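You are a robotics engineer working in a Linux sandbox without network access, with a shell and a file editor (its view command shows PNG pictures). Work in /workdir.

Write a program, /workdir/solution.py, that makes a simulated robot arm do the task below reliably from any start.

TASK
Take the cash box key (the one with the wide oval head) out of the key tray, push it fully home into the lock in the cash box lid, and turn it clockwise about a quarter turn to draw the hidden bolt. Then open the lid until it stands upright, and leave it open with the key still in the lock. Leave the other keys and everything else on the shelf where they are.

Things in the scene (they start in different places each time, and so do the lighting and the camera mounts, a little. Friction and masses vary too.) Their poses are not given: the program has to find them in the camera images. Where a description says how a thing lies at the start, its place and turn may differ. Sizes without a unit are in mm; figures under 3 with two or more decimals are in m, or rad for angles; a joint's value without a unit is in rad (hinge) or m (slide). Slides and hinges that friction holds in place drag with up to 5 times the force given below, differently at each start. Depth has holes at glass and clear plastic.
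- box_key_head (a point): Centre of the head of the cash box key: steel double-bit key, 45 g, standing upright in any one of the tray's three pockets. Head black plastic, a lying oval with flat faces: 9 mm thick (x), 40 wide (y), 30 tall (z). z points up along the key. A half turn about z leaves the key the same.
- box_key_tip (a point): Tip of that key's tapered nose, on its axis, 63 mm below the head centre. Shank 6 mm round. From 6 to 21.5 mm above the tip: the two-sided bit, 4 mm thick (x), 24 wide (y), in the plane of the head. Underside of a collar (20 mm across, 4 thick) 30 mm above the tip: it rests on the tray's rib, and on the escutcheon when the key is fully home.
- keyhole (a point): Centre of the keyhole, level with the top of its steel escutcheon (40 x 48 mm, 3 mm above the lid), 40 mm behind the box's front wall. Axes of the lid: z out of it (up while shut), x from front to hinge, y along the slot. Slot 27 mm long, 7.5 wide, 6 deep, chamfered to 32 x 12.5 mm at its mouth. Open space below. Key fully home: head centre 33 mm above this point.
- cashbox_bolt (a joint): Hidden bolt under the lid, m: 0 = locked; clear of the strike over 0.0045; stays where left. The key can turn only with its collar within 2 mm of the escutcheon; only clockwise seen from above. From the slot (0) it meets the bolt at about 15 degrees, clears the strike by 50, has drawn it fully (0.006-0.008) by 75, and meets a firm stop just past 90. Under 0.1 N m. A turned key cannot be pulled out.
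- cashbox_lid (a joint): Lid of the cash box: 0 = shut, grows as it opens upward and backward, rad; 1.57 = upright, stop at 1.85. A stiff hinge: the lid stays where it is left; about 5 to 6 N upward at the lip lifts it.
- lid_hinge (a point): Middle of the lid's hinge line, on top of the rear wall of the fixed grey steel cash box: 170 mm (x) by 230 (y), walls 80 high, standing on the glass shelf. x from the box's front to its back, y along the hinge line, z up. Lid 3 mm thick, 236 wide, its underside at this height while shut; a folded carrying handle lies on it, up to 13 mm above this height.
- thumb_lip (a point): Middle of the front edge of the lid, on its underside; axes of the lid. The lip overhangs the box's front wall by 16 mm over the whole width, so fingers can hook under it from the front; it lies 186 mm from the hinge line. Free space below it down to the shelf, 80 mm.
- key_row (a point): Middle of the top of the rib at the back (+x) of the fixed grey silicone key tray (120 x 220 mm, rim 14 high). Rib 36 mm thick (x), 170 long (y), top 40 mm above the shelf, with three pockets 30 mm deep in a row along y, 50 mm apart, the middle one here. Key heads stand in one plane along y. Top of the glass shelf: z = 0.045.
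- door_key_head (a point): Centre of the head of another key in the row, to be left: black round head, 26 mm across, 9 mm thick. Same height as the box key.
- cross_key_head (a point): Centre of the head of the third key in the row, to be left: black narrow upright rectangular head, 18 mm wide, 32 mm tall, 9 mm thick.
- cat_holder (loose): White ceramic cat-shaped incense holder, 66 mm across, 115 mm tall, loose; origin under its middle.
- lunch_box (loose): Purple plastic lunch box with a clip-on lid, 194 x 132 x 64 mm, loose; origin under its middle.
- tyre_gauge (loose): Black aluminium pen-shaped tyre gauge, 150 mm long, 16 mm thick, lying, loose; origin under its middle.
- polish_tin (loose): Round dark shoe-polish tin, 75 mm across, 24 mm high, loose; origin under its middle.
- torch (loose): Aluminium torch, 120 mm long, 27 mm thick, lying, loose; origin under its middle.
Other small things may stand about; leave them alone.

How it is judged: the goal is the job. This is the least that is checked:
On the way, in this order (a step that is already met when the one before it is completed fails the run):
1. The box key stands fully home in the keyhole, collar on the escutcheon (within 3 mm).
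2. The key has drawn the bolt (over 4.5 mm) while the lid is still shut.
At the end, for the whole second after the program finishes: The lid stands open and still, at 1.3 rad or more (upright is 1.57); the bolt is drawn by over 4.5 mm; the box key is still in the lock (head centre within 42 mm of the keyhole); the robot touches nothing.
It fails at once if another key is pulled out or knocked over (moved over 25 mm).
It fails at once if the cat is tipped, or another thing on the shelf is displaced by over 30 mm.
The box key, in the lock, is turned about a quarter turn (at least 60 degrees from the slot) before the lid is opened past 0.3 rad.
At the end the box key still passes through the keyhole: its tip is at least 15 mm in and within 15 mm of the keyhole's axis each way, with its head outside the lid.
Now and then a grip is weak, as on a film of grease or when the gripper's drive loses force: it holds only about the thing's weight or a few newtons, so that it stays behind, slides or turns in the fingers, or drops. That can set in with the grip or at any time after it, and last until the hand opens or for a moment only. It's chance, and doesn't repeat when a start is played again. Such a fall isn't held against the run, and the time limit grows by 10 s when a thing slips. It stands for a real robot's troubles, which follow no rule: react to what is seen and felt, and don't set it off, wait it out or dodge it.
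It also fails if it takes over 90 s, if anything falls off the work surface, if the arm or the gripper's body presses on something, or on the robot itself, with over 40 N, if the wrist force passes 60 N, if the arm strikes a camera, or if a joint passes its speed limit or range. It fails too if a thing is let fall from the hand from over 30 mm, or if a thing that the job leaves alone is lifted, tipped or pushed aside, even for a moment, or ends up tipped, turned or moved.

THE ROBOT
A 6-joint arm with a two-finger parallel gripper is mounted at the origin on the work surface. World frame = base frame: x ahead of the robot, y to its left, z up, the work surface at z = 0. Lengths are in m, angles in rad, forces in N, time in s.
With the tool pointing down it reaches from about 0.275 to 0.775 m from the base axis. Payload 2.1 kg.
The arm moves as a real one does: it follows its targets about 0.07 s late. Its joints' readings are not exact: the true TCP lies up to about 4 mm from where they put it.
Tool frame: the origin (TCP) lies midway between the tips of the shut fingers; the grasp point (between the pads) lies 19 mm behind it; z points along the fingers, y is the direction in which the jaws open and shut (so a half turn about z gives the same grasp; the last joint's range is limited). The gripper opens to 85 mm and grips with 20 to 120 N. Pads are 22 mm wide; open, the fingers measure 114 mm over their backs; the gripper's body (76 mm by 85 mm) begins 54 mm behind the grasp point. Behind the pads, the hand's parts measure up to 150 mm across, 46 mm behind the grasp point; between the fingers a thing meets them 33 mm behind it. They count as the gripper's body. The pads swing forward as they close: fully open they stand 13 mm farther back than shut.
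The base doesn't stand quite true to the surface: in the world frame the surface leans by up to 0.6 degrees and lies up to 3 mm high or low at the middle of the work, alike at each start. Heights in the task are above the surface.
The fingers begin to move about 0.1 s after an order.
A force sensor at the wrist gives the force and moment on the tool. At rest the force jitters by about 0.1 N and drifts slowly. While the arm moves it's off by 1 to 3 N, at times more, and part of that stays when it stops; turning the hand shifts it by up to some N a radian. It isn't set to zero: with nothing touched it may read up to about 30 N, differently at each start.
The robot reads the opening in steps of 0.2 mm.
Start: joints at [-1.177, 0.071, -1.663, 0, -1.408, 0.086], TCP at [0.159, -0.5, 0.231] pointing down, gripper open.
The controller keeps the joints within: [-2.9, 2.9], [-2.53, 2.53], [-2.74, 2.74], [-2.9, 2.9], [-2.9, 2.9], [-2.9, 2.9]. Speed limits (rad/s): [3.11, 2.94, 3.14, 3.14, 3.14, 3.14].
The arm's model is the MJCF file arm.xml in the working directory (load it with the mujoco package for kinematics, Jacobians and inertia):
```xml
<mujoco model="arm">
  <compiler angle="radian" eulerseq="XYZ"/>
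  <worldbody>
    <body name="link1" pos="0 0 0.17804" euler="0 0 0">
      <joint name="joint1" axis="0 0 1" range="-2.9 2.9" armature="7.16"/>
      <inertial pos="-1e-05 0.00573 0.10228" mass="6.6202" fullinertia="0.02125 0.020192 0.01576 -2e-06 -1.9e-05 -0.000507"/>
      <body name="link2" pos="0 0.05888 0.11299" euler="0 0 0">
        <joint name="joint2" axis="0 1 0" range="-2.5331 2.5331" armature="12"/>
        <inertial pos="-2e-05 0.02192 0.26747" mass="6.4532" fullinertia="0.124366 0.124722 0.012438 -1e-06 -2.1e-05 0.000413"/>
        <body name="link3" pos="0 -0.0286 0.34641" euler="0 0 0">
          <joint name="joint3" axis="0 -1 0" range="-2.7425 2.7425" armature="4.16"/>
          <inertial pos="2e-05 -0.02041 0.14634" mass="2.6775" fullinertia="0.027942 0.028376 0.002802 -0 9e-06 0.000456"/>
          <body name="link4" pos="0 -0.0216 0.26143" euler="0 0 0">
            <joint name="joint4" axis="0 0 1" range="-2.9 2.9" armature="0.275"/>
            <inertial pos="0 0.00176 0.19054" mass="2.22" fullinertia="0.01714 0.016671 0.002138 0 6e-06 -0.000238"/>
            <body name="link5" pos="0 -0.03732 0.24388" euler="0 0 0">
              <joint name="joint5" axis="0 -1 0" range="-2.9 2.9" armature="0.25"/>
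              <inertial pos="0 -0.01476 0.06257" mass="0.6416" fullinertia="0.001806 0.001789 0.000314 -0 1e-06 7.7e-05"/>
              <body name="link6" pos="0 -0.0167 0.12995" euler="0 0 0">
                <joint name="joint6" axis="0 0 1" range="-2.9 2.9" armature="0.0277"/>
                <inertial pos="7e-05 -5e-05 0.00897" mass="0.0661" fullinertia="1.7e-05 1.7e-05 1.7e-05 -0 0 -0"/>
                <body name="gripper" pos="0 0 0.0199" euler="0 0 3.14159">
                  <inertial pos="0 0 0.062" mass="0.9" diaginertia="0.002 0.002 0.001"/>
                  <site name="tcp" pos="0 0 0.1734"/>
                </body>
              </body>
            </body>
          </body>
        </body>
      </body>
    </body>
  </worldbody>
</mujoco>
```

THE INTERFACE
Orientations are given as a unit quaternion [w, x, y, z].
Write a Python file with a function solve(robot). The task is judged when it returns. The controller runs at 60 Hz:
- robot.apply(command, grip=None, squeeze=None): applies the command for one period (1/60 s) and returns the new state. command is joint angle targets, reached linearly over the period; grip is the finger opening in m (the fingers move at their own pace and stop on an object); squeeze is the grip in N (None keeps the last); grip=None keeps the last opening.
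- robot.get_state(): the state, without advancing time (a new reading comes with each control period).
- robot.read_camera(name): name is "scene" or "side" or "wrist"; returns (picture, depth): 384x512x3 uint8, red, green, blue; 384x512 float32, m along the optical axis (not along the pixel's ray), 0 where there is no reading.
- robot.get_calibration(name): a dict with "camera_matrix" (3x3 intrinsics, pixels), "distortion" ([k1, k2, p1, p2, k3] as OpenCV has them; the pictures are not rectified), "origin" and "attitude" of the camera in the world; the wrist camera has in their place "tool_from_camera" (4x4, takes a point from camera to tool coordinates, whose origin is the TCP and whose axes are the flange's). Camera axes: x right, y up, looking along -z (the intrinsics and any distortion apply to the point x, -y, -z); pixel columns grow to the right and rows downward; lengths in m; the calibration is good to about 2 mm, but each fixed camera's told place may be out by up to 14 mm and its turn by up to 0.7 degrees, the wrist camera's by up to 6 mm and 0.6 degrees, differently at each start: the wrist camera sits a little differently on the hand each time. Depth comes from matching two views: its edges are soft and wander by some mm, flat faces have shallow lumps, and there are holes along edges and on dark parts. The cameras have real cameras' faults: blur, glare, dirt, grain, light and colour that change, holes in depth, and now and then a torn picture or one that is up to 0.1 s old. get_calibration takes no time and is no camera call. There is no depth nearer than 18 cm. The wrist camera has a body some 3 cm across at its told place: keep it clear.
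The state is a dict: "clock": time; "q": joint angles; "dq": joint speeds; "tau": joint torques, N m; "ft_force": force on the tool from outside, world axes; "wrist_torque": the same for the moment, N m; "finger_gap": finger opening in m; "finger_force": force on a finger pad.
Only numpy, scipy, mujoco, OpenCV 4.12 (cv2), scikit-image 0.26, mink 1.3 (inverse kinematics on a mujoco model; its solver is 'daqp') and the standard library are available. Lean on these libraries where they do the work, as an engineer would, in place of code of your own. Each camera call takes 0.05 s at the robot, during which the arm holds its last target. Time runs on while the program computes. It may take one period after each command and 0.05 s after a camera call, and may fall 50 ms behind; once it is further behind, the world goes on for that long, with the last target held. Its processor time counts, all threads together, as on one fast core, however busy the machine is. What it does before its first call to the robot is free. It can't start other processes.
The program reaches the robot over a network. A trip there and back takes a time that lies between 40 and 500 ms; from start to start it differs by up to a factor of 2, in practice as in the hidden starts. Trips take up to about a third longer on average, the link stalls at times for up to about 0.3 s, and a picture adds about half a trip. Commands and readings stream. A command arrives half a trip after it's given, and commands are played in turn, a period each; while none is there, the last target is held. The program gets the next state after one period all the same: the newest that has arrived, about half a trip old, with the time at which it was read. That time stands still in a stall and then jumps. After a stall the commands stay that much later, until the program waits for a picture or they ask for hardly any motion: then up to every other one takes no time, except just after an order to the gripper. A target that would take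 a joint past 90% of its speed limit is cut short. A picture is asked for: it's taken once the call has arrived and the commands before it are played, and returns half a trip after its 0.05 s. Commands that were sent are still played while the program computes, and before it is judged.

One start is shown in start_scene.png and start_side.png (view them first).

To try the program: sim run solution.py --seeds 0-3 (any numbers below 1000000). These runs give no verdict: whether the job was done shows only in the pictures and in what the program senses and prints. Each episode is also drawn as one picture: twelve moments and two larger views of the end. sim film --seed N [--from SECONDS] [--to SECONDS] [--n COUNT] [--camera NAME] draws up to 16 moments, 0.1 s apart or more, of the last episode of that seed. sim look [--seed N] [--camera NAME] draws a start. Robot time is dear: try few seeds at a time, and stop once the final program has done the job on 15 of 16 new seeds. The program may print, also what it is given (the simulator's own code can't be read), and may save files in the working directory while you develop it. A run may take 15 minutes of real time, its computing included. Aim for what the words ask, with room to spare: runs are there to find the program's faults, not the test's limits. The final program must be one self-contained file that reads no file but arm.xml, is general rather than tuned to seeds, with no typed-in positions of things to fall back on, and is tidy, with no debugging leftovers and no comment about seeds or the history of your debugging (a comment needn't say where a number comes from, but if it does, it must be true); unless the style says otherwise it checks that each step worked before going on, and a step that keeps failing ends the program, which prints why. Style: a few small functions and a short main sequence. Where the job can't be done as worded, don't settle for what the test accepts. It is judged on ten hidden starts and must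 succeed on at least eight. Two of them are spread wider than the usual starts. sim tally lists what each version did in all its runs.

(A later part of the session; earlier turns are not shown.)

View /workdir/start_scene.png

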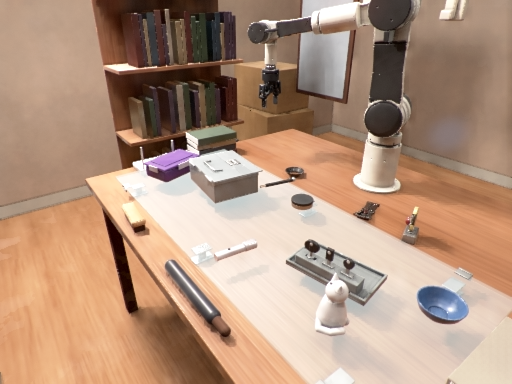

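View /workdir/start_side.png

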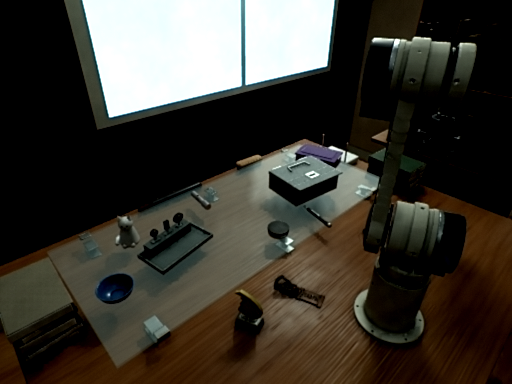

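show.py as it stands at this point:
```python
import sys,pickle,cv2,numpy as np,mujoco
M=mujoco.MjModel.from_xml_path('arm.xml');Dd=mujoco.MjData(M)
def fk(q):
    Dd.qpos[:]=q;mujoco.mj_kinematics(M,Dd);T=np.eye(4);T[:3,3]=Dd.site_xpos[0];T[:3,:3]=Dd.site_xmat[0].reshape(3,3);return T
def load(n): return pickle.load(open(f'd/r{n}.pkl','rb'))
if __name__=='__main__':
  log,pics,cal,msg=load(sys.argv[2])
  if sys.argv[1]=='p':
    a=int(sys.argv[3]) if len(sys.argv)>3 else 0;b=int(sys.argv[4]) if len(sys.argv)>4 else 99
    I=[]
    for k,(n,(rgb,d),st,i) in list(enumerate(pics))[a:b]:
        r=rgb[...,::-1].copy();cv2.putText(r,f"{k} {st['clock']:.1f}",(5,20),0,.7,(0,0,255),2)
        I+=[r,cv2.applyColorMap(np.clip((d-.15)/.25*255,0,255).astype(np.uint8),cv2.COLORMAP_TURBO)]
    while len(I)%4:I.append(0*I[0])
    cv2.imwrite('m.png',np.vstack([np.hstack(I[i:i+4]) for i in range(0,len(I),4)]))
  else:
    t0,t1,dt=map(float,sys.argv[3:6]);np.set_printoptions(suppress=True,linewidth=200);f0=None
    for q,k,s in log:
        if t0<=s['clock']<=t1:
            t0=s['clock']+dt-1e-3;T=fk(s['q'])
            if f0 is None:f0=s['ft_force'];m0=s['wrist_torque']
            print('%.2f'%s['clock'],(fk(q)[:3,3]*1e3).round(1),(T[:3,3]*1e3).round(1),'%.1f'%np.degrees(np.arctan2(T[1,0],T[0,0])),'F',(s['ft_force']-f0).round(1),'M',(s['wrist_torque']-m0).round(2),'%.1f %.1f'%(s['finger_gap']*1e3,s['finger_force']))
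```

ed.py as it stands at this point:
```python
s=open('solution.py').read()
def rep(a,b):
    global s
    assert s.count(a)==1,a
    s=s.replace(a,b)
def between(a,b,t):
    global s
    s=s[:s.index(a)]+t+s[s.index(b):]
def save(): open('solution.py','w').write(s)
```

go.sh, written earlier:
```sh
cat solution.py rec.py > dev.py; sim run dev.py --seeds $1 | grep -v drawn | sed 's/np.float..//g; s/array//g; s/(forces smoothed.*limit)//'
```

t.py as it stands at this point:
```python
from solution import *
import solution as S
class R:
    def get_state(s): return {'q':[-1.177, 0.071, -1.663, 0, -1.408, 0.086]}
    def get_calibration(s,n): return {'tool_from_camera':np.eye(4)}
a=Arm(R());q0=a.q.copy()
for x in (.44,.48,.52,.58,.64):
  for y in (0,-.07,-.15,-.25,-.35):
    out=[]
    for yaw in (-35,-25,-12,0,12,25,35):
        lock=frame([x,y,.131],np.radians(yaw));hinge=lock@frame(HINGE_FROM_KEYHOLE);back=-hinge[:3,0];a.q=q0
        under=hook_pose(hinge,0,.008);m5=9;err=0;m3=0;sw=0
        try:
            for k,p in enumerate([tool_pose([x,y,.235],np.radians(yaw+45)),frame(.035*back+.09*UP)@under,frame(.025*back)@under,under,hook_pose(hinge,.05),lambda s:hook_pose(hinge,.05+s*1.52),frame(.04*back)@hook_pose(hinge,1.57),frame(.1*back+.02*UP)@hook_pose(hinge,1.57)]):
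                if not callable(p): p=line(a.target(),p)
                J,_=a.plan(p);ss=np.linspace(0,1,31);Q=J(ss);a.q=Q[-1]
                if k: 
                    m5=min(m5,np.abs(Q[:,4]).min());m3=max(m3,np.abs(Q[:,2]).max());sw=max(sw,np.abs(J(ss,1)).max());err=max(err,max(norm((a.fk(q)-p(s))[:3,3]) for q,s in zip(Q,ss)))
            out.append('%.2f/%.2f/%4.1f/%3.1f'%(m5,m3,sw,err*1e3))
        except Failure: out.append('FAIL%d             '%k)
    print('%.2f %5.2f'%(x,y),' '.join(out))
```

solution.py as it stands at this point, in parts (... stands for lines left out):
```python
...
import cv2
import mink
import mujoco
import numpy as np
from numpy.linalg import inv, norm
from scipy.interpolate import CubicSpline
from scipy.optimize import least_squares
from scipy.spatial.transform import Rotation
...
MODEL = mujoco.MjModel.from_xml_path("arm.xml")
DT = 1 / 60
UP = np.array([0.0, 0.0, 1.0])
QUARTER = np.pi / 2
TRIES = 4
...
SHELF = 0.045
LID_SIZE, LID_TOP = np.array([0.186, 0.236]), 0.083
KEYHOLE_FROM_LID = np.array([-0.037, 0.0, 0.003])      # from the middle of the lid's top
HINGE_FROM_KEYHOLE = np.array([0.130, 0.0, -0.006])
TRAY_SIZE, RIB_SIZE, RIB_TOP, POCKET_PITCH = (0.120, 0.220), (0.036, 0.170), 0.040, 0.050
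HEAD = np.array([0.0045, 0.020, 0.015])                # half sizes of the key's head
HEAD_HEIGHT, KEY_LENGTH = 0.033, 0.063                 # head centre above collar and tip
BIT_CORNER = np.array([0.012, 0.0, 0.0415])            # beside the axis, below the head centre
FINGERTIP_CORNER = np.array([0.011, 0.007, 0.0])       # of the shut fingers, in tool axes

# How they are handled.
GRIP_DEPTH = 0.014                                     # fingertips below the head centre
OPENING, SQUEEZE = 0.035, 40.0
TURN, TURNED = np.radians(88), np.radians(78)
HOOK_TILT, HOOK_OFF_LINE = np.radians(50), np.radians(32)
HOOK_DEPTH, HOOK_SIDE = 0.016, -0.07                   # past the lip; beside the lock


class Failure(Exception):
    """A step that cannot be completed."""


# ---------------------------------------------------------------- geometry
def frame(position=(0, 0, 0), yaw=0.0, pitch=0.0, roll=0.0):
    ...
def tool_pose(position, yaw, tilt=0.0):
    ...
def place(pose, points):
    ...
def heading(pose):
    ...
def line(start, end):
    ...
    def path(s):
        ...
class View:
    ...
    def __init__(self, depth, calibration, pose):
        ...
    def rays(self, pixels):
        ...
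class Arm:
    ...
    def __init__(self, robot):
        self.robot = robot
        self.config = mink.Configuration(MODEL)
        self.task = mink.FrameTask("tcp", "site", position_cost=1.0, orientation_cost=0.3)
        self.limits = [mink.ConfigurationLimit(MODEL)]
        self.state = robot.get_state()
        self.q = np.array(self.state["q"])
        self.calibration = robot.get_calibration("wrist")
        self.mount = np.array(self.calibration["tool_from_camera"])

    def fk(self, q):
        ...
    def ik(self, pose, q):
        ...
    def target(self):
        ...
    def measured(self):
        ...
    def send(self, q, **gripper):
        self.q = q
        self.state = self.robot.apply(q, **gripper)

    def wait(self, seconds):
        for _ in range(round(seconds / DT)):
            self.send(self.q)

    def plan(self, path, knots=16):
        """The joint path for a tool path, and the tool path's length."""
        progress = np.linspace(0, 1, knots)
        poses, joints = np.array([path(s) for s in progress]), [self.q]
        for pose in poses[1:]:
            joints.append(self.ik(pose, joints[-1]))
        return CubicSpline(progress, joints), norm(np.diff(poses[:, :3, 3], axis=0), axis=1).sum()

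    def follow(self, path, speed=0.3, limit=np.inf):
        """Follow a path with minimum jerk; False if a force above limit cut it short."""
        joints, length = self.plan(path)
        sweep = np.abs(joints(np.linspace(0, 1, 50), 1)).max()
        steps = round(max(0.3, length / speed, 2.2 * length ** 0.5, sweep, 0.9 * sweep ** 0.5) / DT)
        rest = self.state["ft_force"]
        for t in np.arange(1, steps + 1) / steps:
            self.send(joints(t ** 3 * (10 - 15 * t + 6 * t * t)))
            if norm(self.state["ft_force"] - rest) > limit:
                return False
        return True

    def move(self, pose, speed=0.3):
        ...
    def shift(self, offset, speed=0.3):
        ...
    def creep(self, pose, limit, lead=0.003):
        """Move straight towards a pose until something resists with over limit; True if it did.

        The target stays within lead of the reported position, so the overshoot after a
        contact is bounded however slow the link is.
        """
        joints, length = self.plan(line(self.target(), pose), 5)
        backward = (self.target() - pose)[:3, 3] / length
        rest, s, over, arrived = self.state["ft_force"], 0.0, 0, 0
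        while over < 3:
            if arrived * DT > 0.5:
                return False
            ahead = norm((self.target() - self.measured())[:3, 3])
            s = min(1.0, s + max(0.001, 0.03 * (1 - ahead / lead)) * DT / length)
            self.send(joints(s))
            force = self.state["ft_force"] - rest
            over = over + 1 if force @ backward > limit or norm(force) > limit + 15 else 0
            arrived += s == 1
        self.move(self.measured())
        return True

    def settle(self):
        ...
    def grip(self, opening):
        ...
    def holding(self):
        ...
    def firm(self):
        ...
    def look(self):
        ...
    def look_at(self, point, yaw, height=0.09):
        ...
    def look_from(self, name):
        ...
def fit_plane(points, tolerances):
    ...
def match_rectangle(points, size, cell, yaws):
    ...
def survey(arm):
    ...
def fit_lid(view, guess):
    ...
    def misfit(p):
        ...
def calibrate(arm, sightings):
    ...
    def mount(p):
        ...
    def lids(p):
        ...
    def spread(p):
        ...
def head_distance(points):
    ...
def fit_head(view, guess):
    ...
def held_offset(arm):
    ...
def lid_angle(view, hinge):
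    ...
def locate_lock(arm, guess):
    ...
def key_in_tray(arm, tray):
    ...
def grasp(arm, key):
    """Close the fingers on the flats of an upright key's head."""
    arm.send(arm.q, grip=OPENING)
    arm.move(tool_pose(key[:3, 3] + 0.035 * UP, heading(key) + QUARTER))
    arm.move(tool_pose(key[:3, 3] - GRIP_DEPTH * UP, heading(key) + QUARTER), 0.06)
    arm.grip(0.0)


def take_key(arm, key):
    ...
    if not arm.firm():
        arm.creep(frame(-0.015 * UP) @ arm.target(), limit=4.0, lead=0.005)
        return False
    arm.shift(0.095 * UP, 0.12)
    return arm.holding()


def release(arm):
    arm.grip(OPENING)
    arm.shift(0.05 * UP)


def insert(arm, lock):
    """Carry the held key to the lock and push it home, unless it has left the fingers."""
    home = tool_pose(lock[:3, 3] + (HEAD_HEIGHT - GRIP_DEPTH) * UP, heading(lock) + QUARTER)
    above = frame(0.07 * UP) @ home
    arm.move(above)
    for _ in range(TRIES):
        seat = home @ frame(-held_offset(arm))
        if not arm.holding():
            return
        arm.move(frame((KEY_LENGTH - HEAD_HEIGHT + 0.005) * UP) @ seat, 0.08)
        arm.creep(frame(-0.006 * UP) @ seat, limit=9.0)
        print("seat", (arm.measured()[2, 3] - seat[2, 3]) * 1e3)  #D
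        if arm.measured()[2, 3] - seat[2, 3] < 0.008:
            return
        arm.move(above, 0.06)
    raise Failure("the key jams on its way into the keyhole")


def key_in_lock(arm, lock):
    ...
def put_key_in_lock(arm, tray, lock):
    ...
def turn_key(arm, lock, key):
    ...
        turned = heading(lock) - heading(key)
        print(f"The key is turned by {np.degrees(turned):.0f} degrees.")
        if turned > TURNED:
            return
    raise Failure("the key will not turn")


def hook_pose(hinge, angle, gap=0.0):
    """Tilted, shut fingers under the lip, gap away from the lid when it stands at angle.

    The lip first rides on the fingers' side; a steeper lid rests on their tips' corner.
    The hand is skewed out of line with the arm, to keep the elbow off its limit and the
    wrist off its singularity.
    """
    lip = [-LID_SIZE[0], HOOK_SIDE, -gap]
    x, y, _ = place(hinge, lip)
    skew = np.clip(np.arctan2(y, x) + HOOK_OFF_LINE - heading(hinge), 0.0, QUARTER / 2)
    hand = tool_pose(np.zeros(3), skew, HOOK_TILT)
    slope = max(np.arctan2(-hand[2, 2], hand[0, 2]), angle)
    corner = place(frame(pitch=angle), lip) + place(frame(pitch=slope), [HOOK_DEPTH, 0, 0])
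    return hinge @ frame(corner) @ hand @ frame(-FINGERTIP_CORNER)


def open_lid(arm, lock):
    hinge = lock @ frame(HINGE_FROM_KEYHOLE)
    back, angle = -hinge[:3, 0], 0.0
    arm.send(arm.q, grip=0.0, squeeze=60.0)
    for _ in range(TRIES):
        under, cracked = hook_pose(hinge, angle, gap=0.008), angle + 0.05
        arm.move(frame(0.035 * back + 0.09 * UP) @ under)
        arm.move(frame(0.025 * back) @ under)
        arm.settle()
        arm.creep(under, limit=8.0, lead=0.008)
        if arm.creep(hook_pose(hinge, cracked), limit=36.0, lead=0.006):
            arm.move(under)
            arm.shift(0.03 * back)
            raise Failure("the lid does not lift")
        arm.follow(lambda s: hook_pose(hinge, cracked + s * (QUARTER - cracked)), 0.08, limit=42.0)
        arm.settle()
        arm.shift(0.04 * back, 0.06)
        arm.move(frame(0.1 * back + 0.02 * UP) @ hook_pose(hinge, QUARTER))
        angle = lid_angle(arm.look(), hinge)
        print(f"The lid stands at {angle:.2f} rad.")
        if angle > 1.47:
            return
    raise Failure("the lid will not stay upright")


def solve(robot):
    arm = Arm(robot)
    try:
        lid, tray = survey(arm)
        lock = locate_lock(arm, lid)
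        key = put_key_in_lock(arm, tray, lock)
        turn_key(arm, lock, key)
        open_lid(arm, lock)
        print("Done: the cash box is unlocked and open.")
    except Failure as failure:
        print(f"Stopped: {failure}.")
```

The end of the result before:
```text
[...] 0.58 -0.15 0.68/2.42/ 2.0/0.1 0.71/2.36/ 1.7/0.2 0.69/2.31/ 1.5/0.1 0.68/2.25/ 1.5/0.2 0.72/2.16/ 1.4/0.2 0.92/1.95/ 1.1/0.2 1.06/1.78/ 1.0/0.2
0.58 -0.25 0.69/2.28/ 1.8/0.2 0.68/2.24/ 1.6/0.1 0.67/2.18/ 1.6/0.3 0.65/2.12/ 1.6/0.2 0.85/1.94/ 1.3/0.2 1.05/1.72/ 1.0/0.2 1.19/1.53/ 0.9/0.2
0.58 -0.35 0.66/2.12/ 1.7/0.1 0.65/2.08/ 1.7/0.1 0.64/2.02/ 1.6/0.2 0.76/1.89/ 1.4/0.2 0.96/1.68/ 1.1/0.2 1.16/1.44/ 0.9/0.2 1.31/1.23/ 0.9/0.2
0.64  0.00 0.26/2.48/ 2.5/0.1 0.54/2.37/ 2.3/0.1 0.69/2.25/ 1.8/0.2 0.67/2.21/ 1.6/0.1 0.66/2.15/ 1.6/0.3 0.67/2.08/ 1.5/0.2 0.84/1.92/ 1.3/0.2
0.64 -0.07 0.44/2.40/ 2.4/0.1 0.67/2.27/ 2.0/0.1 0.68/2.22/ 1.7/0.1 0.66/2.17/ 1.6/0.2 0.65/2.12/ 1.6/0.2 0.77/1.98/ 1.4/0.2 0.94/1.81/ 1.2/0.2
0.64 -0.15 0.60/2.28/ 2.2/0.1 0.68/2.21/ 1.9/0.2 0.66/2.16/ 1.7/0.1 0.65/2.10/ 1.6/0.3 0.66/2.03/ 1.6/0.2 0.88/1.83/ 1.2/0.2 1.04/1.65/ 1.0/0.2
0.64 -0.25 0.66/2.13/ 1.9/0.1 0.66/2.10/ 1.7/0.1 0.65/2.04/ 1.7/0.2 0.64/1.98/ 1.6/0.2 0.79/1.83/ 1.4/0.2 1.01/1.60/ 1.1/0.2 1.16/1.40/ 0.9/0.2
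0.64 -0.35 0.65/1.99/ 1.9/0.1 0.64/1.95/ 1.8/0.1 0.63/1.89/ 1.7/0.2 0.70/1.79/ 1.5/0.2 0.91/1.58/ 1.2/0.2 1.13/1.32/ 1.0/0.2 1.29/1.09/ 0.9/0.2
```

```bash
cd /workdir; sed -i 's/-e printed/-e printed -e " head " -e " cal "/' go.sh; sh go.sh 7-7;  sh go.sh 10-16
```

```text
seed 7: ran (48.49 s, 0.38 s of it while the program computed)
  peaks : {'wrist_N': 22.78, 'joint_speed': 0.58}
    14.9 grasp 0.008321 41.861678659915924
    17.6 held 121 -0.0723689817283199 0.5811685411874495
    23.4 seat -0.49685537768587307
    33.3 The key is turned by 89 degrees.
    47.0 The lid stands at 1.56 rad.
    47.0 Done: the cash box is unlocked and open.
    rec 998793643
1 run
seed 10: ran (49.32 s, 0.34 s of it while the program computed)
  peaks : {'wrist_N': 22.93, 'joint_speed': 0.58}
    14.8 grasp 0.008321 41.88199192285538
    17.7 held 120 0.18391999533952583 0.6773505467276512
    23.8 seat -0.6832534261309309
    34.2 The key is turned by 89 degrees.
    47.8 The lid stands at 1.56 rad.
    47.8 Done: the cash box is unlocked and open.
    rec 72131893
    WEAK (24.16, 12.1) (31.88, 17.5) 115
seed 11: ran (49.03 s, 0.28 s of it while the program computed)
  peaks : {'wrist_N': 22.67, 'joint_speed': 0.58}
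    15.0 grasp 0.008321 41.91942572593689
    18.1 held 131 0.21229245144331263 1.0317476206441138
    24.1 seat -0.8590315883198751
    34.0 The key is turned by 88 degrees.
    47.5 The lid stands at 1.56 rad.
    47.5 Done: the cash box is unlocked and open.
    rec 68178691
seed 12: ran (49.4 s, 0.37 s of it while the program computed)
  peaks : {'wrist_N': 23.35, 'joint_speed': 0.58}
    14.8 grasp 0.008164 41.69302582740784
    17.6 held 124 0.6072319545556614 0.7036054318659449
    23.8 seat -0.7105788958045867
    34.1 The key is turned by 88 degrees.
    47.9 The lid stands at 1.54 rad.
    47.9 Done: the cash box is unlocked and open.
    rec 69669607
seed 13: ran (52.31 s, 0.36 s of it while the program computed)
  peaks : {'wrist_N': 23.07, 'joint_speed': 0.58}
    15.5 grasp 0.008321 41.90136909484863
    18.5 held 106 -0.46817064033383493 0.21888423653448935
    25.9 seat -0.28798751213698903
    36.2 The key is turned by 89 degrees.
    50.8 The lid stands at 1.54 rad.
    50.8 Done: the cash box is unlocked and open.
    rec 73387236
seed 14: ran (49.33 s, 0.34 s of it while the program computed)
  peaks : {'wrist_N': 22.66, 'joint_speed': 0.58}
    14.8 grasp 0.008321 41.840325593948364
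    18.1 held 115 0.14090473249643787 0.11946111692023903
    25.0 seat -0.5231705745050719
    35.2 The key is turned by 89 degrees.
    47.8 The lid stands at 1.56 rad.
    47.8 Done: the cash box is unlocked and open.
    rec 144695114
seed 15: ran (48.9 s, 0.38 s of it while the program computed)
  peaks : {'wrist_N': 22.96, 'joint_speed': 0.58}
    14.5 grasp 0.008164 41.67908638715744
    17.5 held 128 -0.5007583825871347 0.35200959903558016
    23.3 seat -0.8640154494153618
    33.3 The key is turned by 89 degrees.
    47.4 The lid stands at 1.54 rad.
    47.4 Done: the cash box is unlocked and open.
    rec 143048360
seed 16: ran (49.73 s, 0.35 s of it while the program computed)
  peaks : {'wrist_N': 25.18, 'joint_speed': 0.58}
    15.0 grasp 0.008164 41.68837934732437
    17.8 held 106 -0.4541155486666899 0.6195374242823464
    23.9 seat -0.7249670910602912
    34.0 The key is turned by 89 degrees.
    48.2 The lid stands at 1.54 rad.
    48.2 Done: the cash box is unlocked and open.
    rec 146633031
7 run
```

```bash
cd /workdir; ls -t pics | head -3; cp pics/$(ls -t pics | grep _13.png | head -1) m1.png; sim film --seed 13 --from 38 --to 50 --n 12 --camera side
```

View /workdir/m1.png

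```text
film_29_16.png
film_29_15.png
film_29_14.png
picture: /workdir/pics/part_0_13.png
```

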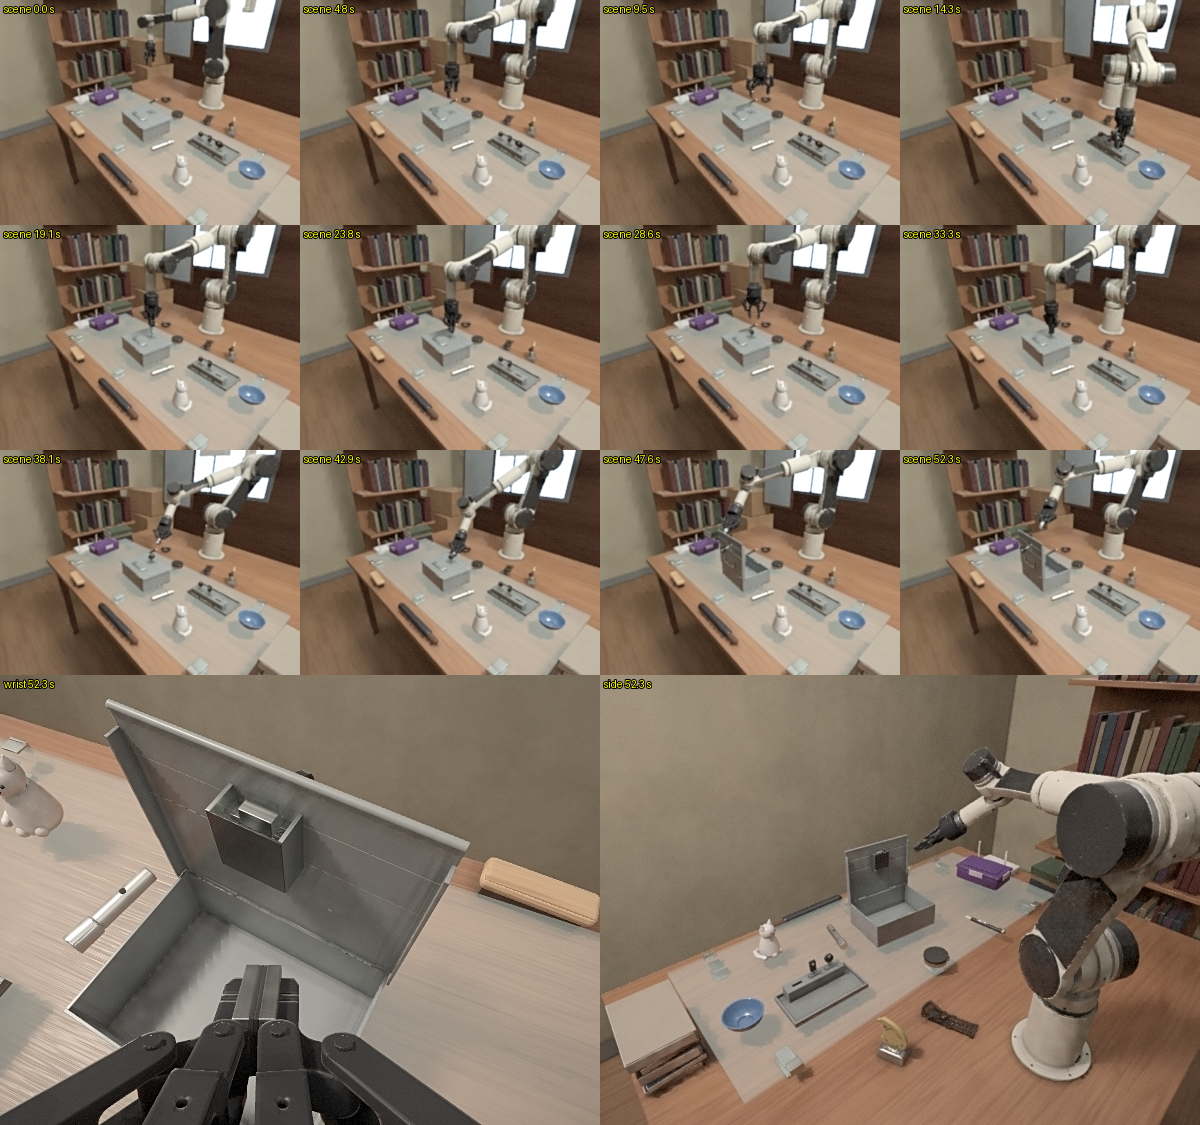

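```bash
cd /workdir; cat > t.py <<'E'
from solution import *
from show import load,fk
import glob,os
for f in sorted(glob.glob('d/r*'),key=os.path.getmtime)[6:]:
    log,pics,cal,msg=load(f[3:-4]);o=[]
    for n,(rgb,d),st,i in pics[:2]:
        c=cal[n];T=frame(c['origin']);T[:3,:3]=Rotation.from_quat(c['attitude'],scalar_first=True).as_matrix()
        P=View(d,c,T).points;P=P[(norm(P[:,:2],axis=1)<.8)&(P[:,0]>.15)]
        nn,off=fit_plane(P[np.abs(P[:,2])<.035],(.03,.012,.006));h=P@nn-off-SHELF;yaws=np.radians(np.arange(-75,76,5))
        for Q,size in((P[np.abs(h-LID_TOP)<.014],LID_SIZE),(P[np.abs(h-.018)<.03],TRAY_SIZE)):
            a=match_rectangle(Q,size,.006,yaws);b=match_rectangle(Q[norm(Q[:,:2]-a[1],axis=1)>.16],size,.006,yaws)
            o.append('%.2f/%.2f'%(a[0],b[0])+(' (%.2f %.2f %3.0f)'%(*a[1],np.degrees(a[2])) if n=='side' else ''))
    i0=[i for i,m in msg if 'turned' in m][-1]
    L=[s for q,k,s in log[i0:]];F=np.array([s['ft_force'] for s in L]);ff=np.array([s['finger_force'] for s in L]);j=np.argmax(ff>2)
    z=fk(L[j]['q'])[2,3]-min(fk(s['q'])[2,3] for s in L[j-40:j])
    print(*o,'lidF %.1f'%norm(F-F[j-30],axis=1)[j:].max(),'pre %.1f'%norm(F-F[j-30],axis=1)[j-120:j-10].max(),'gap %.1f'%(z*1e3))
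E
python t.py
cat > inj.py <<'E'

_n={'g':0,'l':0}
_grasp=grasp
def grasp(arm,key):
    global TURN
    _n['g']+=1
    if _n['g']==2: key=frame([0,0.002,0.015])@key
    _grasp(arm,key)
    if _n['g']==1: arm.grip(0.012)
    TURN=np.radians(40 if _n['g']==3 else 88)
_follow=Arm.follow
def _f(self,path,speed=.3,limit=np.inf):
    if limit==42 and not _n['l']:
        _n['l']=1;return _follow(self,lambda s:path(s*.45),speed,limit)
    return _follow(self,path,speed,limit)
Arm.follow=_f
E
cat solution.py inj.py rec.py > dev.py; sim run dev.py --seeds 17-18 | grep -v -e survey -e 'lid \['
```

```text
0.96/0.18 (0.59 -0.19 -10) 0.95/0.29 (0.48 0.27 -25) 0.92/0.05 0.72/0.33 lidF 15.4 pre 0.8 gap 9.2
0.92/0.14 (0.55 -0.18  15) 0.95/0.32 (0.53 0.13   0) 0.93/0.07 0.66/0.33 lidF 12.0 pre 0.8 gap 7.5
0.94/0.15 (0.57 -0.20  -5) 0.92/0.32 (0.56 0.12 -15) 0.92/0.03 0.72/0.33 lidF 23.6 pre 4.4 gap 7.4
0.92/0.09 (0.56 -0.21 -10) 0.94/0.34 (0.55 0.10  -5) 0.94/0.08 0.74/0.31 lidF 27.8 pre 1.0 gap 7.0
0.95/0.06 (0.61 -0.07 -10) 0.92/0.31 (0.56 0.24   5) 0.97/0.15 0.67/0.33 lidF 10.6 pre 1.1 gap 7.2
0.86/0.09 (0.55 -0.21  -5) 0.93/0.31 (0.47 0.31   0) 0.89/0.04 0.70/0.32 lidF 11.2 pre 1.0 gap 3.6
0.96/0.08 (0.57 -0.14   5) 0.94/0.33 (0.50 0.15 -15) 0.95/0.05 0.72/0.31 lidF 9.4 pre 0.9 gap 6.0
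0.93/0.07 (0.60 -0.17  10) 0.92/0.30 (0.47 0.20  15) 0.94/0.06 0.74/0.33 lidF 11.8 pre 0.8 gap 6.2
0.95/0.06 (0.61 -0.07 -10) 0.92/0.31 (0.56 0.24   5) 0.98/0.22 0.66/0.33 lidF 11.1 pre 0.7 gap 8.4
0.91/0.10 (0.54 -0.27 -15) 0.94/0.31 (0.46 0.31 -30) 0.93/0.07 0.79/0.32 lidF 16.8 pre 0.8 gap 6.3
0.94/0.13 (0.55 -0.11 -10) 0.95/0.32 (0.53 0.24  -5) 0.99/0.20 0.70/0.33 lidF 11.1 pre 0.7 gap 6.3
0.95/0.05 (0.54 -0.21 -10) 0.92/0.32 (0.47 0.22   5) 0.94/0.04 0.74/0.31 lidF 19.8 pre 0.9 gap 7.2
0.97/0.04 (0.59 -0.02  -5) 0.95/0.32 (0.47 0.33   0) 0.93/0.09 0.70/0.31 lidF 10.8 pre 0.9 gap 7.2
0.95/0.10 (0.59 -0.17 -15) 0.92/0.34 (0.60 0.26  10) 0.96/0.13 0.72/0.33 lidF 11.9 pre 1.3 gap 6.2
0.96/0.08 (0.55 -0.20  10) 0.89/0.33 (0.54 0.28  30) 0.94/0.06 0.75/0.33 lidF 11.7 pre 0.8 gap 7.4
0.95/0.06 (0.57 -0.16  -5) 0.93/0.34 (0.62 0.15 -15) 0.95/0.05 0.72/0.30 lidF 11.4 pre 0.7 gap 5.6
seed 17: ran (72.45 s, 0.33 s of it while the program computed)
  peaks (forces smoothed over 0.04 s; joint_speed as a share of its limit): {'wrist_N': 24.1, 'joint_speed': 0.58}
  printed:
    8.1 cal [-4.7  2.7 -0.2  4.9] 0.35188696623789095
    11.1 head [ 2.3  1.3  3.4 19.9] 1166 0.9459691252144082 0.03920219101481262
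    15.5 grasp 0.011932 0.0
    18.5 The grip on the key failed; looking for it again.
    21.0 head [ -1.5   0.7   3.7 -23.7] 1184 0.9552364864864865 0.04042616095491304
    24.9 grasp 0.007535999999999999 43.1836000084877
    27.7 held 109 -2.1179320554279686 14.755452121456997
    34.6 seat 0.43102216631252244
    37.2 head [-2.000e-01  5.000e-01  3.000e-01  7.567e+02] 1150 0.9643478260869566 0.040468971241335965
    43.7 head [-2.000e-01 -2.000e-01  3.000e-01 -3.155e+02] 889 0.9853768278965129 0.0412480467719219
    43.7 The key is turned by 38 degrees.
    50.3 head [ 4.000e-01 -3.000e-01  2.000e-01 -7.738e+02] 1139 0.9683933274802459 0.04068156828742626
    50.3 The key is turned by 88 degrees.
    61.3 The lid stands at 0.74 rad.
    70.9 The lid stands at 1.54 rad.
    70.9 Done: the cash box is unlocked and open.
    rec 302574098
seed 18: ran (66.5 s, 0.46 s of it while the program computed)
  peaks (forces smoothed over 0.04 s; joint_speed as a share of its limit): {'wrist_N': 22.63, 'joint_speed': 0.58}
  printed:
    7.6 cal [2.2 0.  0.1 0. ] 0.2469608434178816
    10.7 head [  0.1  -1.3   1.5 -63.2] 665 0.8481203007518797 0.024373537569893727
    10.7 head [ 1.5  4.3  3.6 15. ] 1144 0.9624125874125874 0.03936874817349706
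    14.9 grasp 0.011932 0.0
    17.6 The grip on the key failed; looking for it again.
    19.9 head [ -0.5  -2.7   1.9 -85.6] 684 0.8450292397660819 0.02676825888662215
    20.0 head [ 0.7  3.7  3.8 28. ] 1185 0.9578059071729957 0.040311589125958364
    23.7 grasp 0.007535999999999999 43.447076976299286
    26.4 held 111 -1.6863667318372384 14.948693072964586
    31.3 seat 0.200557096707632
    33.8 head [5.000e-01 4.000e-01 4.000e-01 7.637e+02] 1154 0.9618717504332756 0.04101757209023685
    39.7 head [  -0.3   -0.8    0.5 -220.9] 889 0.9741282339707537 0.04086048658663528
    39.7 The key is turned by 33 degrees.
    45.8 head [ 7.00e-01 -3.00e-01  7.00e-01 -7.89e+02] 1149 0.9712793733681462 0.04110348034457007
    45.8 The key is turned by 89 degrees.
    56.1 The lid stands at 0.74 rad.
    65.0 The lid stands at 1.54 rad.
    65.0 Done: the cash box is unlocked and open.
    rec 296867220
seed 17 drawn, picture: /workdir/pics/film_31_17.png
seed 18 drawn, picture: /workdir/pics/film_31_18.png
2 run
```

```bash
cd /workdir; python show.py l 757957615 37.5 46 .3 | cut -c1-6,28-;  python show.py l 749684396 35 44 .3| cut -c1-6,28-
```

```text
37.50 ] [ 452.4 -263.4   92.9] -12.0 F [0. 0. 0.] M [0. 0. 0.] 0.0 0.0
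37.81 ] [ 454.6 -264.    93.2] -12.0 F [-0.3  0.1 -0. ] M [ 0.01 -0.01 -0.01] 0.0 0.0
38.11 ] [ 457.9 -264.6   93. ] -12.0 F [-0.3  0.2  0.1] M [ 0.01  0.   -0.01] 0.0 0.0
38.41 ] [ 460.9 -265.3   93. ] -12.0 F [-0.2 -0.   0.2] M [ 0.01  0.   -0.01] 0.0 0.0
38.71 ] [ 463.9 -265.8   92.9] -12.0 F [-0.1  0.3  0.1] M [ 0.01  0.   -0.01] 0.0 0.0
39.01 ] [ 463.9 -266.3   95.3] -12.1 F [-0.3  0.4  0.6] M [ 0.   -0.01 -0.01] 0.0 0.0
39.33 ] [ 464.1 -266.1   98.5] -12.0 F [-0.8  0.2 -0. ] M [ 0.01  0.   -0.01] 0.0 0.0
39.63 ] [ 464.1 -266.   102.5] -12.0 F [ 0.1  0.2 -0.2] M [ 0.01 -0.01  0.  ] 0.0 0.0
39.93 ] [ 463.8 -265.8  105.1] -12.0 F [-0.2 -0.5 -5.3] M [ 0.09  0.73 -0.11] 0.0 1.9
40.33 ] [ 463.5 -265.6  108.9] -12.0 F [-2.7 -1.1 -8. ] M [ 0.13  1.42 -0.23] 0.0 3.8
40.63 ] [ 463.7 -265.7  109.8] -12.0 F [-6.5 -0.4 -8.1] M [ 0.22  1.81 -0.24] 0.0 5.1
40.94 ] [ 463.7 -265.7  109.8] -12.0 F [-6.1 -0.  -7.9] M [ 0.22  1.77 -0.22] 0.0 4.9
41.24 ] [ 463.8 -265.7  112.3] -12.1 F [-6.3 -0.2 -7.8] M [ 0.25  1.83 -0.2 ] 0.0 5.1
41.54 ] [ 464.7 -265.9  124.4] -12.1 F [-11.5   0.4  -7. ] M [ 0.25  2.23 -0.31] 0.0 6.3
41.84 ] [ 469.  -266.9  148.5] -12.0 F [-25.8   2.7  -2.5] M [ 0.31  3.1  -0.48] 0.0 9.2
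42.15 ] [ 481.8 -269.6  182.8] -12.0 F [-16.6   1.4  -2.2] M [ 0.23  1.95 -0.25] -0.0 5.8
42.46 ] [ 506.9 -275.2  223.1] -11.9 F [-11.7   0.1  -1.1] M [-0.01  1.41 -0.45] 0.0 4.0
42.77 ] [ 539.1 -282.2  253.3] -12.0 F [-10.8  -0.5   1.1] M [-0.09  1.04 -0.44] 0.0 3.9
43.08 ] [ 574.3 -289.7  272.7] -12.0 F [-9.7 -0.6  3.2] M [-0.26  0.62 -0.54] 0.0 3.5
43.38 ] [ 604.7 -296.2  281.7] -12.0 F [-8.2 -1.8  4.4] M [-0.32  0.29 -0.52] 0.0 3.2
43.70 ] [ 625.1 -300.6  284.3] -12.0 F [-7.2 -1.3  4.4] M [-0.33  0.13 -0.49] 0.0 3.0
44.00 ] [ 633.1 -302.3  284.6] -12.0 F [-6.7 -1.7  4.1] M [-0.33  0.12 -0.49] 0.0 3.0
44.30 ] [ 634.3 -302.5  284.6] -12.0 F [-6.6 -1.4  3.9] M [-0.32  0.18 -0.49] 0.0 2.9
44.61 ] [ 634.2 -302.5  284.6] -12.0 F [-6.8 -1.7  3.9] M [-0.32  0.18 -0.48] 0.0 2.9
44.91 ] [ 634.2 -302.5  284.6] -12.0 F [-6.5 -1.5  3.6] M [-0.33  0.16 -0.49] 0.0 2.9
45.21 ] [ 634.2 -302.5  284.6] -12.0 F [-6.5 -1.6  3.9] M [-0.32  0.18 -0.49] 0.0 2.9
45.52 ] [ 634.2 -302.5  284.6] -12.0 F [-6.7 -1.5  3.6] M [-0.33  0.17 -0.49] 0.0 2.9
45.82 ] [ 634.2 -302.5  284.7] -12.0 F [-4.2 -2.   2.6] M [-0.32  0.14 -0.46] 0.0 1.8
35.01 ] [ 461.8 -265.7   94.9] -6.7 F [0. 0. 0.] M [0. 0. 0.] 0.0 0.0
35.33 ] [ 466.8 -266.2   94.8] -6.7 F [ 0.1 -0.1  0.3] M [-0.  0.  0.] 0.0 0.0
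35.63 ] [ 471.6 -266.8   94.8] -6.7 F [-0.1 -0.1  0.2] M [-0.01 -0.01 -0.01] 0.0 0.0
35.94 ] [ 476.4 -267.3   94.8] -6.7 F [-0.2  0.1  0.6] M [ 0.   -0.01  0.  ] 0.0 0.0
36.24 ] [ 480.6 -267.8   94.8] -6.7 F [ 0.  -0.   0.6] M [ 0.   -0.02 -0.  ] 0.0 0.0
36.56 ] [ 480.7 -268.3   97.8] -6.8 F [ 0.1 -0.2  0.5] M [-0.02 -0.   -0.02] 0.0 0.0
36.87 ] [ 480.7 -268.1  102. ] -6.8 F [-0.2  0.2  0.3] M [-0.01  0.   -0.  ] 0.0 0.0
37.17 ] [ 480.6 -267.9  105.8] -6.7 F [ 0.4 -0.5 -3.3] M [ 0.02  0.47 -0.05] 0.0 1.3
37.48 ] [ 480.1 -267.6  108. ] -6.7 F [-2.6 -1.6 -8. ] M [-0.03  1.47 -0.27] 0.0 4.0
37.78 ] [ 480.2 -267.6  110.1] -6.7 F [-5.1 -1.5 -7.8] M [-0.03  1.7  -0.29] 0.0 4.7
38.08 ] [ 480.3 -267.6  111.7] -6.7 F [-6.6 -0.9 -7.8] M [ 0.03  1.89 -0.26] 0.0 5.3
38.38 ] [ 480.3 -267.6  111.7] -6.8 F [-4.8 -1.2 -8. ] M [-0.    1.73 -0.27] 0.0 4.7
38.68 ] [ 480.5 -267.6  116.6] -6.8 F [-5.7 -1.5 -8. ] M [-0.02  1.81 -0.3 ] 0.0 4.9
38.98 ] [ 482.1 -267.9  132.4] -6.8 F [-11.5  -0.8  -7.2] M [-0.02  2.24 -0.34] 0.0 6.3
39.28 ] [ 488.6 -268.7  160.3] -6.7 F [-22.6  -0.   -1.6] M [ 0.1   2.71 -0.26] -0.0 8.0
39.59 ] [ 506.3 -270.7  198.7] -6.7 F [-12.8   0.9  -1. ] M [ 0.07  1.7  -0.16] -0.0 5.0
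39.90 ] [ 534.8 -274.   236.1] -6.6 F [-11.4   0.1   0.4] M [ 0.01  1.33 -0.18] -0.0 4.1
40.20 ] [ 568.4 -277.9  262.4] -6.6 F [-10.3   0.    3.1] M [-0.06  0.8  -0.18] -0.0 3.7
40.51 ] [ 603.5 -281.9  278.2] -6.7 F [-8.6  0.7  5.1] M [ 0.01  0.32 -0.02] -0.0 3.4
40.82 ] [ 630.7 -284.9  284.3] -6.7 F [-7.3  1.   5.3] M [0.06 0.12 0.06] -0.0 3.1
41.12 ] [ 647.2 -286.8  285.9] -6.7 F [-6.4  1.5  6.1] M [ 0.08 -0.09  0.11] -0.0 3.0
41.42 ] [ 653.2 -287.5  286.1] -6.7 F [-5.8  1.7  5.5] M [ 0.1  -0.08  0.13] -0.0 2.9
41.73 ] [ 653.6 -287.5  286.1] -6.7 F [-6.   1.5  5.1] M [ 0.1  -0.04  0.13] -0.0 2.9
42.04 ] [ 653.5 -287.5  286.2] -6.7 F [-5.9  1.5  5. ] M [ 0.11 -0.04  0.14] -0.0 2.9
42.34 ] [ 653.6 -287.5  286.2] -6.7 F [-5.8  1.7  4.8] M [ 0.1  -0.04  0.14] -0.0 2.9
42.65 ] [ 653.6 -287.5  286.1] -6.7 F [-5.6  1.6  5.2] M [ 0.11 -0.03  0.14] -0.0 2.9
42.95 ] [ 653.5 -287.6  286.2] -6.7 F [-5.9  1.7  4.9] M [ 0.11 -0.04  0.14] -0.0 2.9
43.25 ] [ 650.3 -287.   284.6] -6.6 F [ 0.7 -0.2  0.6] M [-0.01 -0.05 -0.02] 0.0 0.0
43.55 ] [ 621.  -284.6  285. ] -6.7 F [0.  0.2 0.4] M [ 0.   -0.01 -0.01] 0.0 0.0
43.86 ] [ 610.9 -282.9  283.1] -6.7 F [1.3 0.1 0.7] M [-0.01 -0.06 -0.01] 0.0 0.0
```

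```bash
cd /workdir; python - <<'E'
from ed import *
between("def hook_pose","def solve",'''def hook_pose(hinge, angle, gap=0.0):
    """Tilted, shut fingers under the lip, gap away from the lid when it stands at angle.

    The lip first rides on the fingers' side, which draws back a little so as not to wedge;
    a steeper lid rests on the corner of their tips. The hand is skewed out of line with the
    arm, and tilted less near the base, to keep clear of the elbow's limit and of the wrist's
    singularity.
    """
    lip = [-LID_SIZE[0], HOOK_SIDE, -gap]
    x, y, _ = place(hinge, lip)
    skew = np.clip(np.arctan2(y, x) + HOOK_OFF_LINE - heading(hinge), 0.0, QUARTER / 2)
    tilt = np.radians(np.interp(np.hypot(x, y), [0.39, 0.47], [38, 50]))
    hand = tool_pose(np.zeros(3), skew, tilt)
    slope = max(np.arctan2(-hand[2, 2], hand[0, 2]), angle)
    depth = np.interp(angle, [0.0, 0.55, 0.9, QUARTER], [0.016, 0.012, 0.012, 0.018])
    corner = place(frame(pitch=angle), lip) + place(frame(pitch=slope), [depth, 0, 0])
    return hinge @ frame(corner) @ hand @ frame(-FINGERTIP_CORNER)


def push_lid(arm, hinge, angle):
    """Hook under the lid where it stands, swing it upright and back away."""
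    back, cracked = -hinge[:3, 0], angle + 0.05
    under = hook_pose(hinge, angle, gap=0.008)
    arm.move(frame(0.035 * back + 0.09 * UP) @ under)
    arm.move(frame(0.025 * back) @ under)
    arm.settle()
    arm.tare()
    arm.creep(under, limit=8.0, lead=0.008)
    if arm.creep(hook_pose(hinge, cracked), limit=36.0, lead=0.006):
        arm.move(frame(0.025 * back) @ under, 0.03)
        raise Failure("the lid does not lift")
    arm.follow(lambda s: hook_pose(hinge, cracked + s * (QUARTER - cracked)), 0.07, limit=45.0)
    arm.settle()
    arm.shift(0.04 * back, 0.06)
    arm.move(frame(0.1 * back + 0.02 * UP) @ hook_pose(hinge, QUARTER))


def open_lid(arm, lock):
    """Push the lid open, until the camera shows it upright."""
    hinge, angle = lock @ frame(HINGE_FROM_KEYHOLE), 0.0
    arm.send(arm.q, grip=0.0, squeeze=SQUEEZE)
    for _ in range(TRIES):
        push_lid(arm, hinge, angle)
        angle = lid_angle(arm.look(), hinge)
        print(f"The lid stands at {angle:.2f} rad.")
        if angle > UPRIGHT:
            return
    raise Failure("the lid will not stay upright")


''')
rep('''TURN, TURNED = np.radians(88), np.radians(78)
HOOK_TILT, HOOK_OFF_LINE = np.radians(50), np.radians(32)
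HOOK_DEPTH, HOOK_SIDE = 0.016, -0.07                   # past the lip; beside the lock
''','''TURN = np.radians(88)                                  # just short of the lock's stop
HOOK_SIDE, HOOK_OFF_LINE = -0.07, np.radians(32)       # beside the lock; off the arm's line
TURNED, UPRIGHT = np.radians(78), 1.47                 # least accepted key and lid angles
''')
rep('''        self.q = np.array(self.state["q"])
''','''        self.q = np.array(self.state["q"])
        self.rest = self.state["ft_force"]
''')
rep('''    def plan(self''','''    def tare(self):
        """Take the present force reading as that of the free hand."""
        self.rest = self.state["ft_force"]

    def force(self):
        return self.state["ft_force"] - self.rest

    def plan(self''')
rep('''minimum jerk; False if a force above limit cut it short."""''','''minimum jerk; a force above limit cuts it short."""''')
rep('''        rest = self.state["ft_force"]
        for t''','''        for t''')
rep('''            if norm(self.state["ft_force"] - rest) > limit:
                return False
        return True
''','''            if norm(self.force()) > limit:
                return
''')
rep('''        steps = round(max(0.3, length / speed, 2.2 * length ** 0.5, sweep, 0.9 * sweep ** 0.5) / DT)
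''','''        tool_time = max(length / speed, 2.2 * length ** 0.5)    # bounds speed and acceleration
        joint_time = max(sweep, 0.9 * sweep ** 0.5)
        steps = round(max(0.3, tool_time, joint_time) / DT)
''')
rep('''rest, s, over, arrived = self.state["ft_force"], 0.0, 0, 0''','''s, over, arrived = 0.0, 0, 0''')
rep('''force = self.state["ft_force"] - rest
''','''force = self.force()
''')
rep('''0.06)
    arm.grip(0.0)
''','''0.06)
    arm.tare()
    arm.grip(0.0)
''')
rep('''@ seat, 0.08)
''','''@ seat, 0.08)
        arm.tare()
''')
rep('''def release(arm):
''','''def release(arm):
    """Let go of the key and rise clear of its head."""
''')
import ed
ed.s=''.join(l for l in ed.s.splitlines(True) if not l.rstrip().endswith('#D'))
save()
E
cat > t.py <<'E'
from solution import *
class R:
    def get_state(s): return {'q':[-1.177, 0.071, -1.663, 0, -1.408, 0.086],'ft_force':0}
    def get_calibration(s,n): return {'tool_from_camera':np.eye(4)}
a=Arm(R());q0=a.q.copy()
for x in (.44,.48,.52,.62):
  for y in (.06,0,-.07,-.2,-.35):
    out=[]
    for yaw in (-30,-20,-10,0,15,30):
        lock=frame([x,y,.131],np.radians(yaw));hinge=lock@frame(HINGE_FROM_KEYHOLE);back=-hinge[:3,0];a.q=q0
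        under=hook_pose(hinge,0,.008);m5=9;m3=0
        try:
            for k,p in enumerate([tool_pose([x,y,.235],np.radians(yaw+45)),frame(.035*back+.09*UP)@under,frame(.025*back)@under,under,hook_pose(hinge,.05),lambda s:hook_pose(hinge,.05+s*1.52),frame(.04*back)@hook_pose(hinge,1.57),frame(.1*back+.02*UP)@hook_pose(hinge,1.57)]):
                if not callable(p): p=line(a.target(),p)
                J,_=a.plan(p);Q=J(np.linspace(0,1,31));a.q=Q[-1]
                if k: m5=min(m5,np.abs(Q[:,4]).min());m3=max(m3,np.abs(Q[:,2]).max())
            out.append('%.2f/%.2f'%(m5,m3))
        except Failure: out.append('FAIL%d    '%k)
    print('%.2f %5.2f'%(x,y),' '.join(out))
E
python t.py; sh go.sh 4-5
cat > lf.py <<'E'
from show import *
from numpy.linalg import norm
import glob,os
for f in sorted(glob.glob('d/r*'),key=os.path.getmtime)[-int(sys.argv[1]):]:
    log,pics,cal,msg=load(f[3:-4]);i0=[i for i,m in msg if 'turned' in m][-1]
    L=[s for q,k,s in log[i0:]];F=np.array([s['ft_force'] for s in L]);ff=np.array([s['finger_force'] for s in L]);j=np.argmax(ff>2)
    print(f,'lidF %.1f'%norm(F-F[j-30],axis=1)[j:].max())
E
python lf.py 2
```

```text
0.44  0.06 FAIL1     FAIL1     FAIL2     0.88/2.71 0.83/2.65 0.81/2.57
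0.44  0.00 FAIL1     FAIL2     0.90/2.74 0.86/2.69 0.81/2.63 0.88/2.46
0.44 -0.07 FAIL2     0.89/2.72 0.85/2.68 0.82/2.64 0.82/2.54 0.97/2.31
0.44 -0.20 0.80/2.62 0.78/2.58 0.75/2.55 0.74/2.47 0.95/2.22 1.15/1.98
0.44 -0.35 0.71/2.38 0.70/2.33 0.76/2.22 0.90/2.06 1.12/1.81 1.32/1.56
0.48  0.06 FAIL1     FAIL2     0.82/2.66 0.80/2.62 0.77/2.57 0.72/2.50
0.48  0.00 FAIL2     0.83/2.68 0.81/2.64 0.79/2.61 0.76/2.55 0.82/2.39
0.48 -0.07 0.80/2.70 0.81/2.64 0.79/2.60 0.77/2.57 0.72/2.49 0.93/2.24
0.48 -0.20 0.77/2.55 0.77/2.51 0.73/2.47 0.69/2.42 0.90/2.17 1.11/1.93
0.48 -0.35 0.69/2.30 0.68/2.26 0.72/2.18 0.87/2.02 1.08/1.77 1.29/1.51
0.52  0.06 FAIL1     0.63/2.70 0.78/2.57 0.77/2.54 0.75/2.48 0.70/2.39
0.52  0.00 FAIL2     0.77/2.60 0.78/2.56 0.77/2.53 0.72/2.46 0.80/2.30
0.52 -0.07 0.72/2.63 0.78/2.56 0.77/2.52 0.75/2.48 0.69/2.40 0.90/2.16
0.52 -0.20 0.75/2.46 0.73/2.42 0.71/2.38 0.69/2.33 0.87/2.11 1.08/1.86
0.52 -0.35 0.68/2.23 0.66/2.18 0.66/2.13 0.83/1.98 1.06/1.72 1.27/1.44
0.62  0.06 0.25/2.54 0.54/2.42 0.70/2.31 0.69/2.28 0.67/2.21 0.67/2.13
0.62  0.00 0.43/2.48 0.67/2.35 0.70/2.30 0.68/2.26 0.67/2.19 0.77/2.06
0.62 -0.07 0.59/2.39 0.70/2.30 0.69/2.26 0.67/2.22 0.66/2.15 0.87/1.94
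0.62 -0.20 0.68/2.22 0.67/2.19 0.66/2.14 0.65/2.10 0.80/1.93 1.03/1.67
0.62 -0.35 0.65/2.01 0.64/1.97 0.63/1.92 0.72/1.82 0.97/1.56 1.22/1.25
seed 4: ran (50.15 s, 0.33 s of it while the program computed)
  peaks : {'wrist_N': 22.57, 'joint_speed': 0.58}
    33.8 The key is turned by 88 degrees.
    48.7 The lid stands at 1.58 rad.
    48.7 Done: the cash box is unlocked and open.
    rec 431455676
seed 5: ran (48.13 s, 0.3 s of it while the program computed)
  peaks : {'wrist_N': 19.83, 'joint_speed': 0.58}
    32.1 The key is turned by 89 degrees.
    46.7 The lid stands at 1.56 rad.
    46.7 Done: the cash box is unlocked and open.
    rec 426074809
2 run
d/r426074809.pkl lidF 10.9
d/r431455676.pkl lidF 11.2
```

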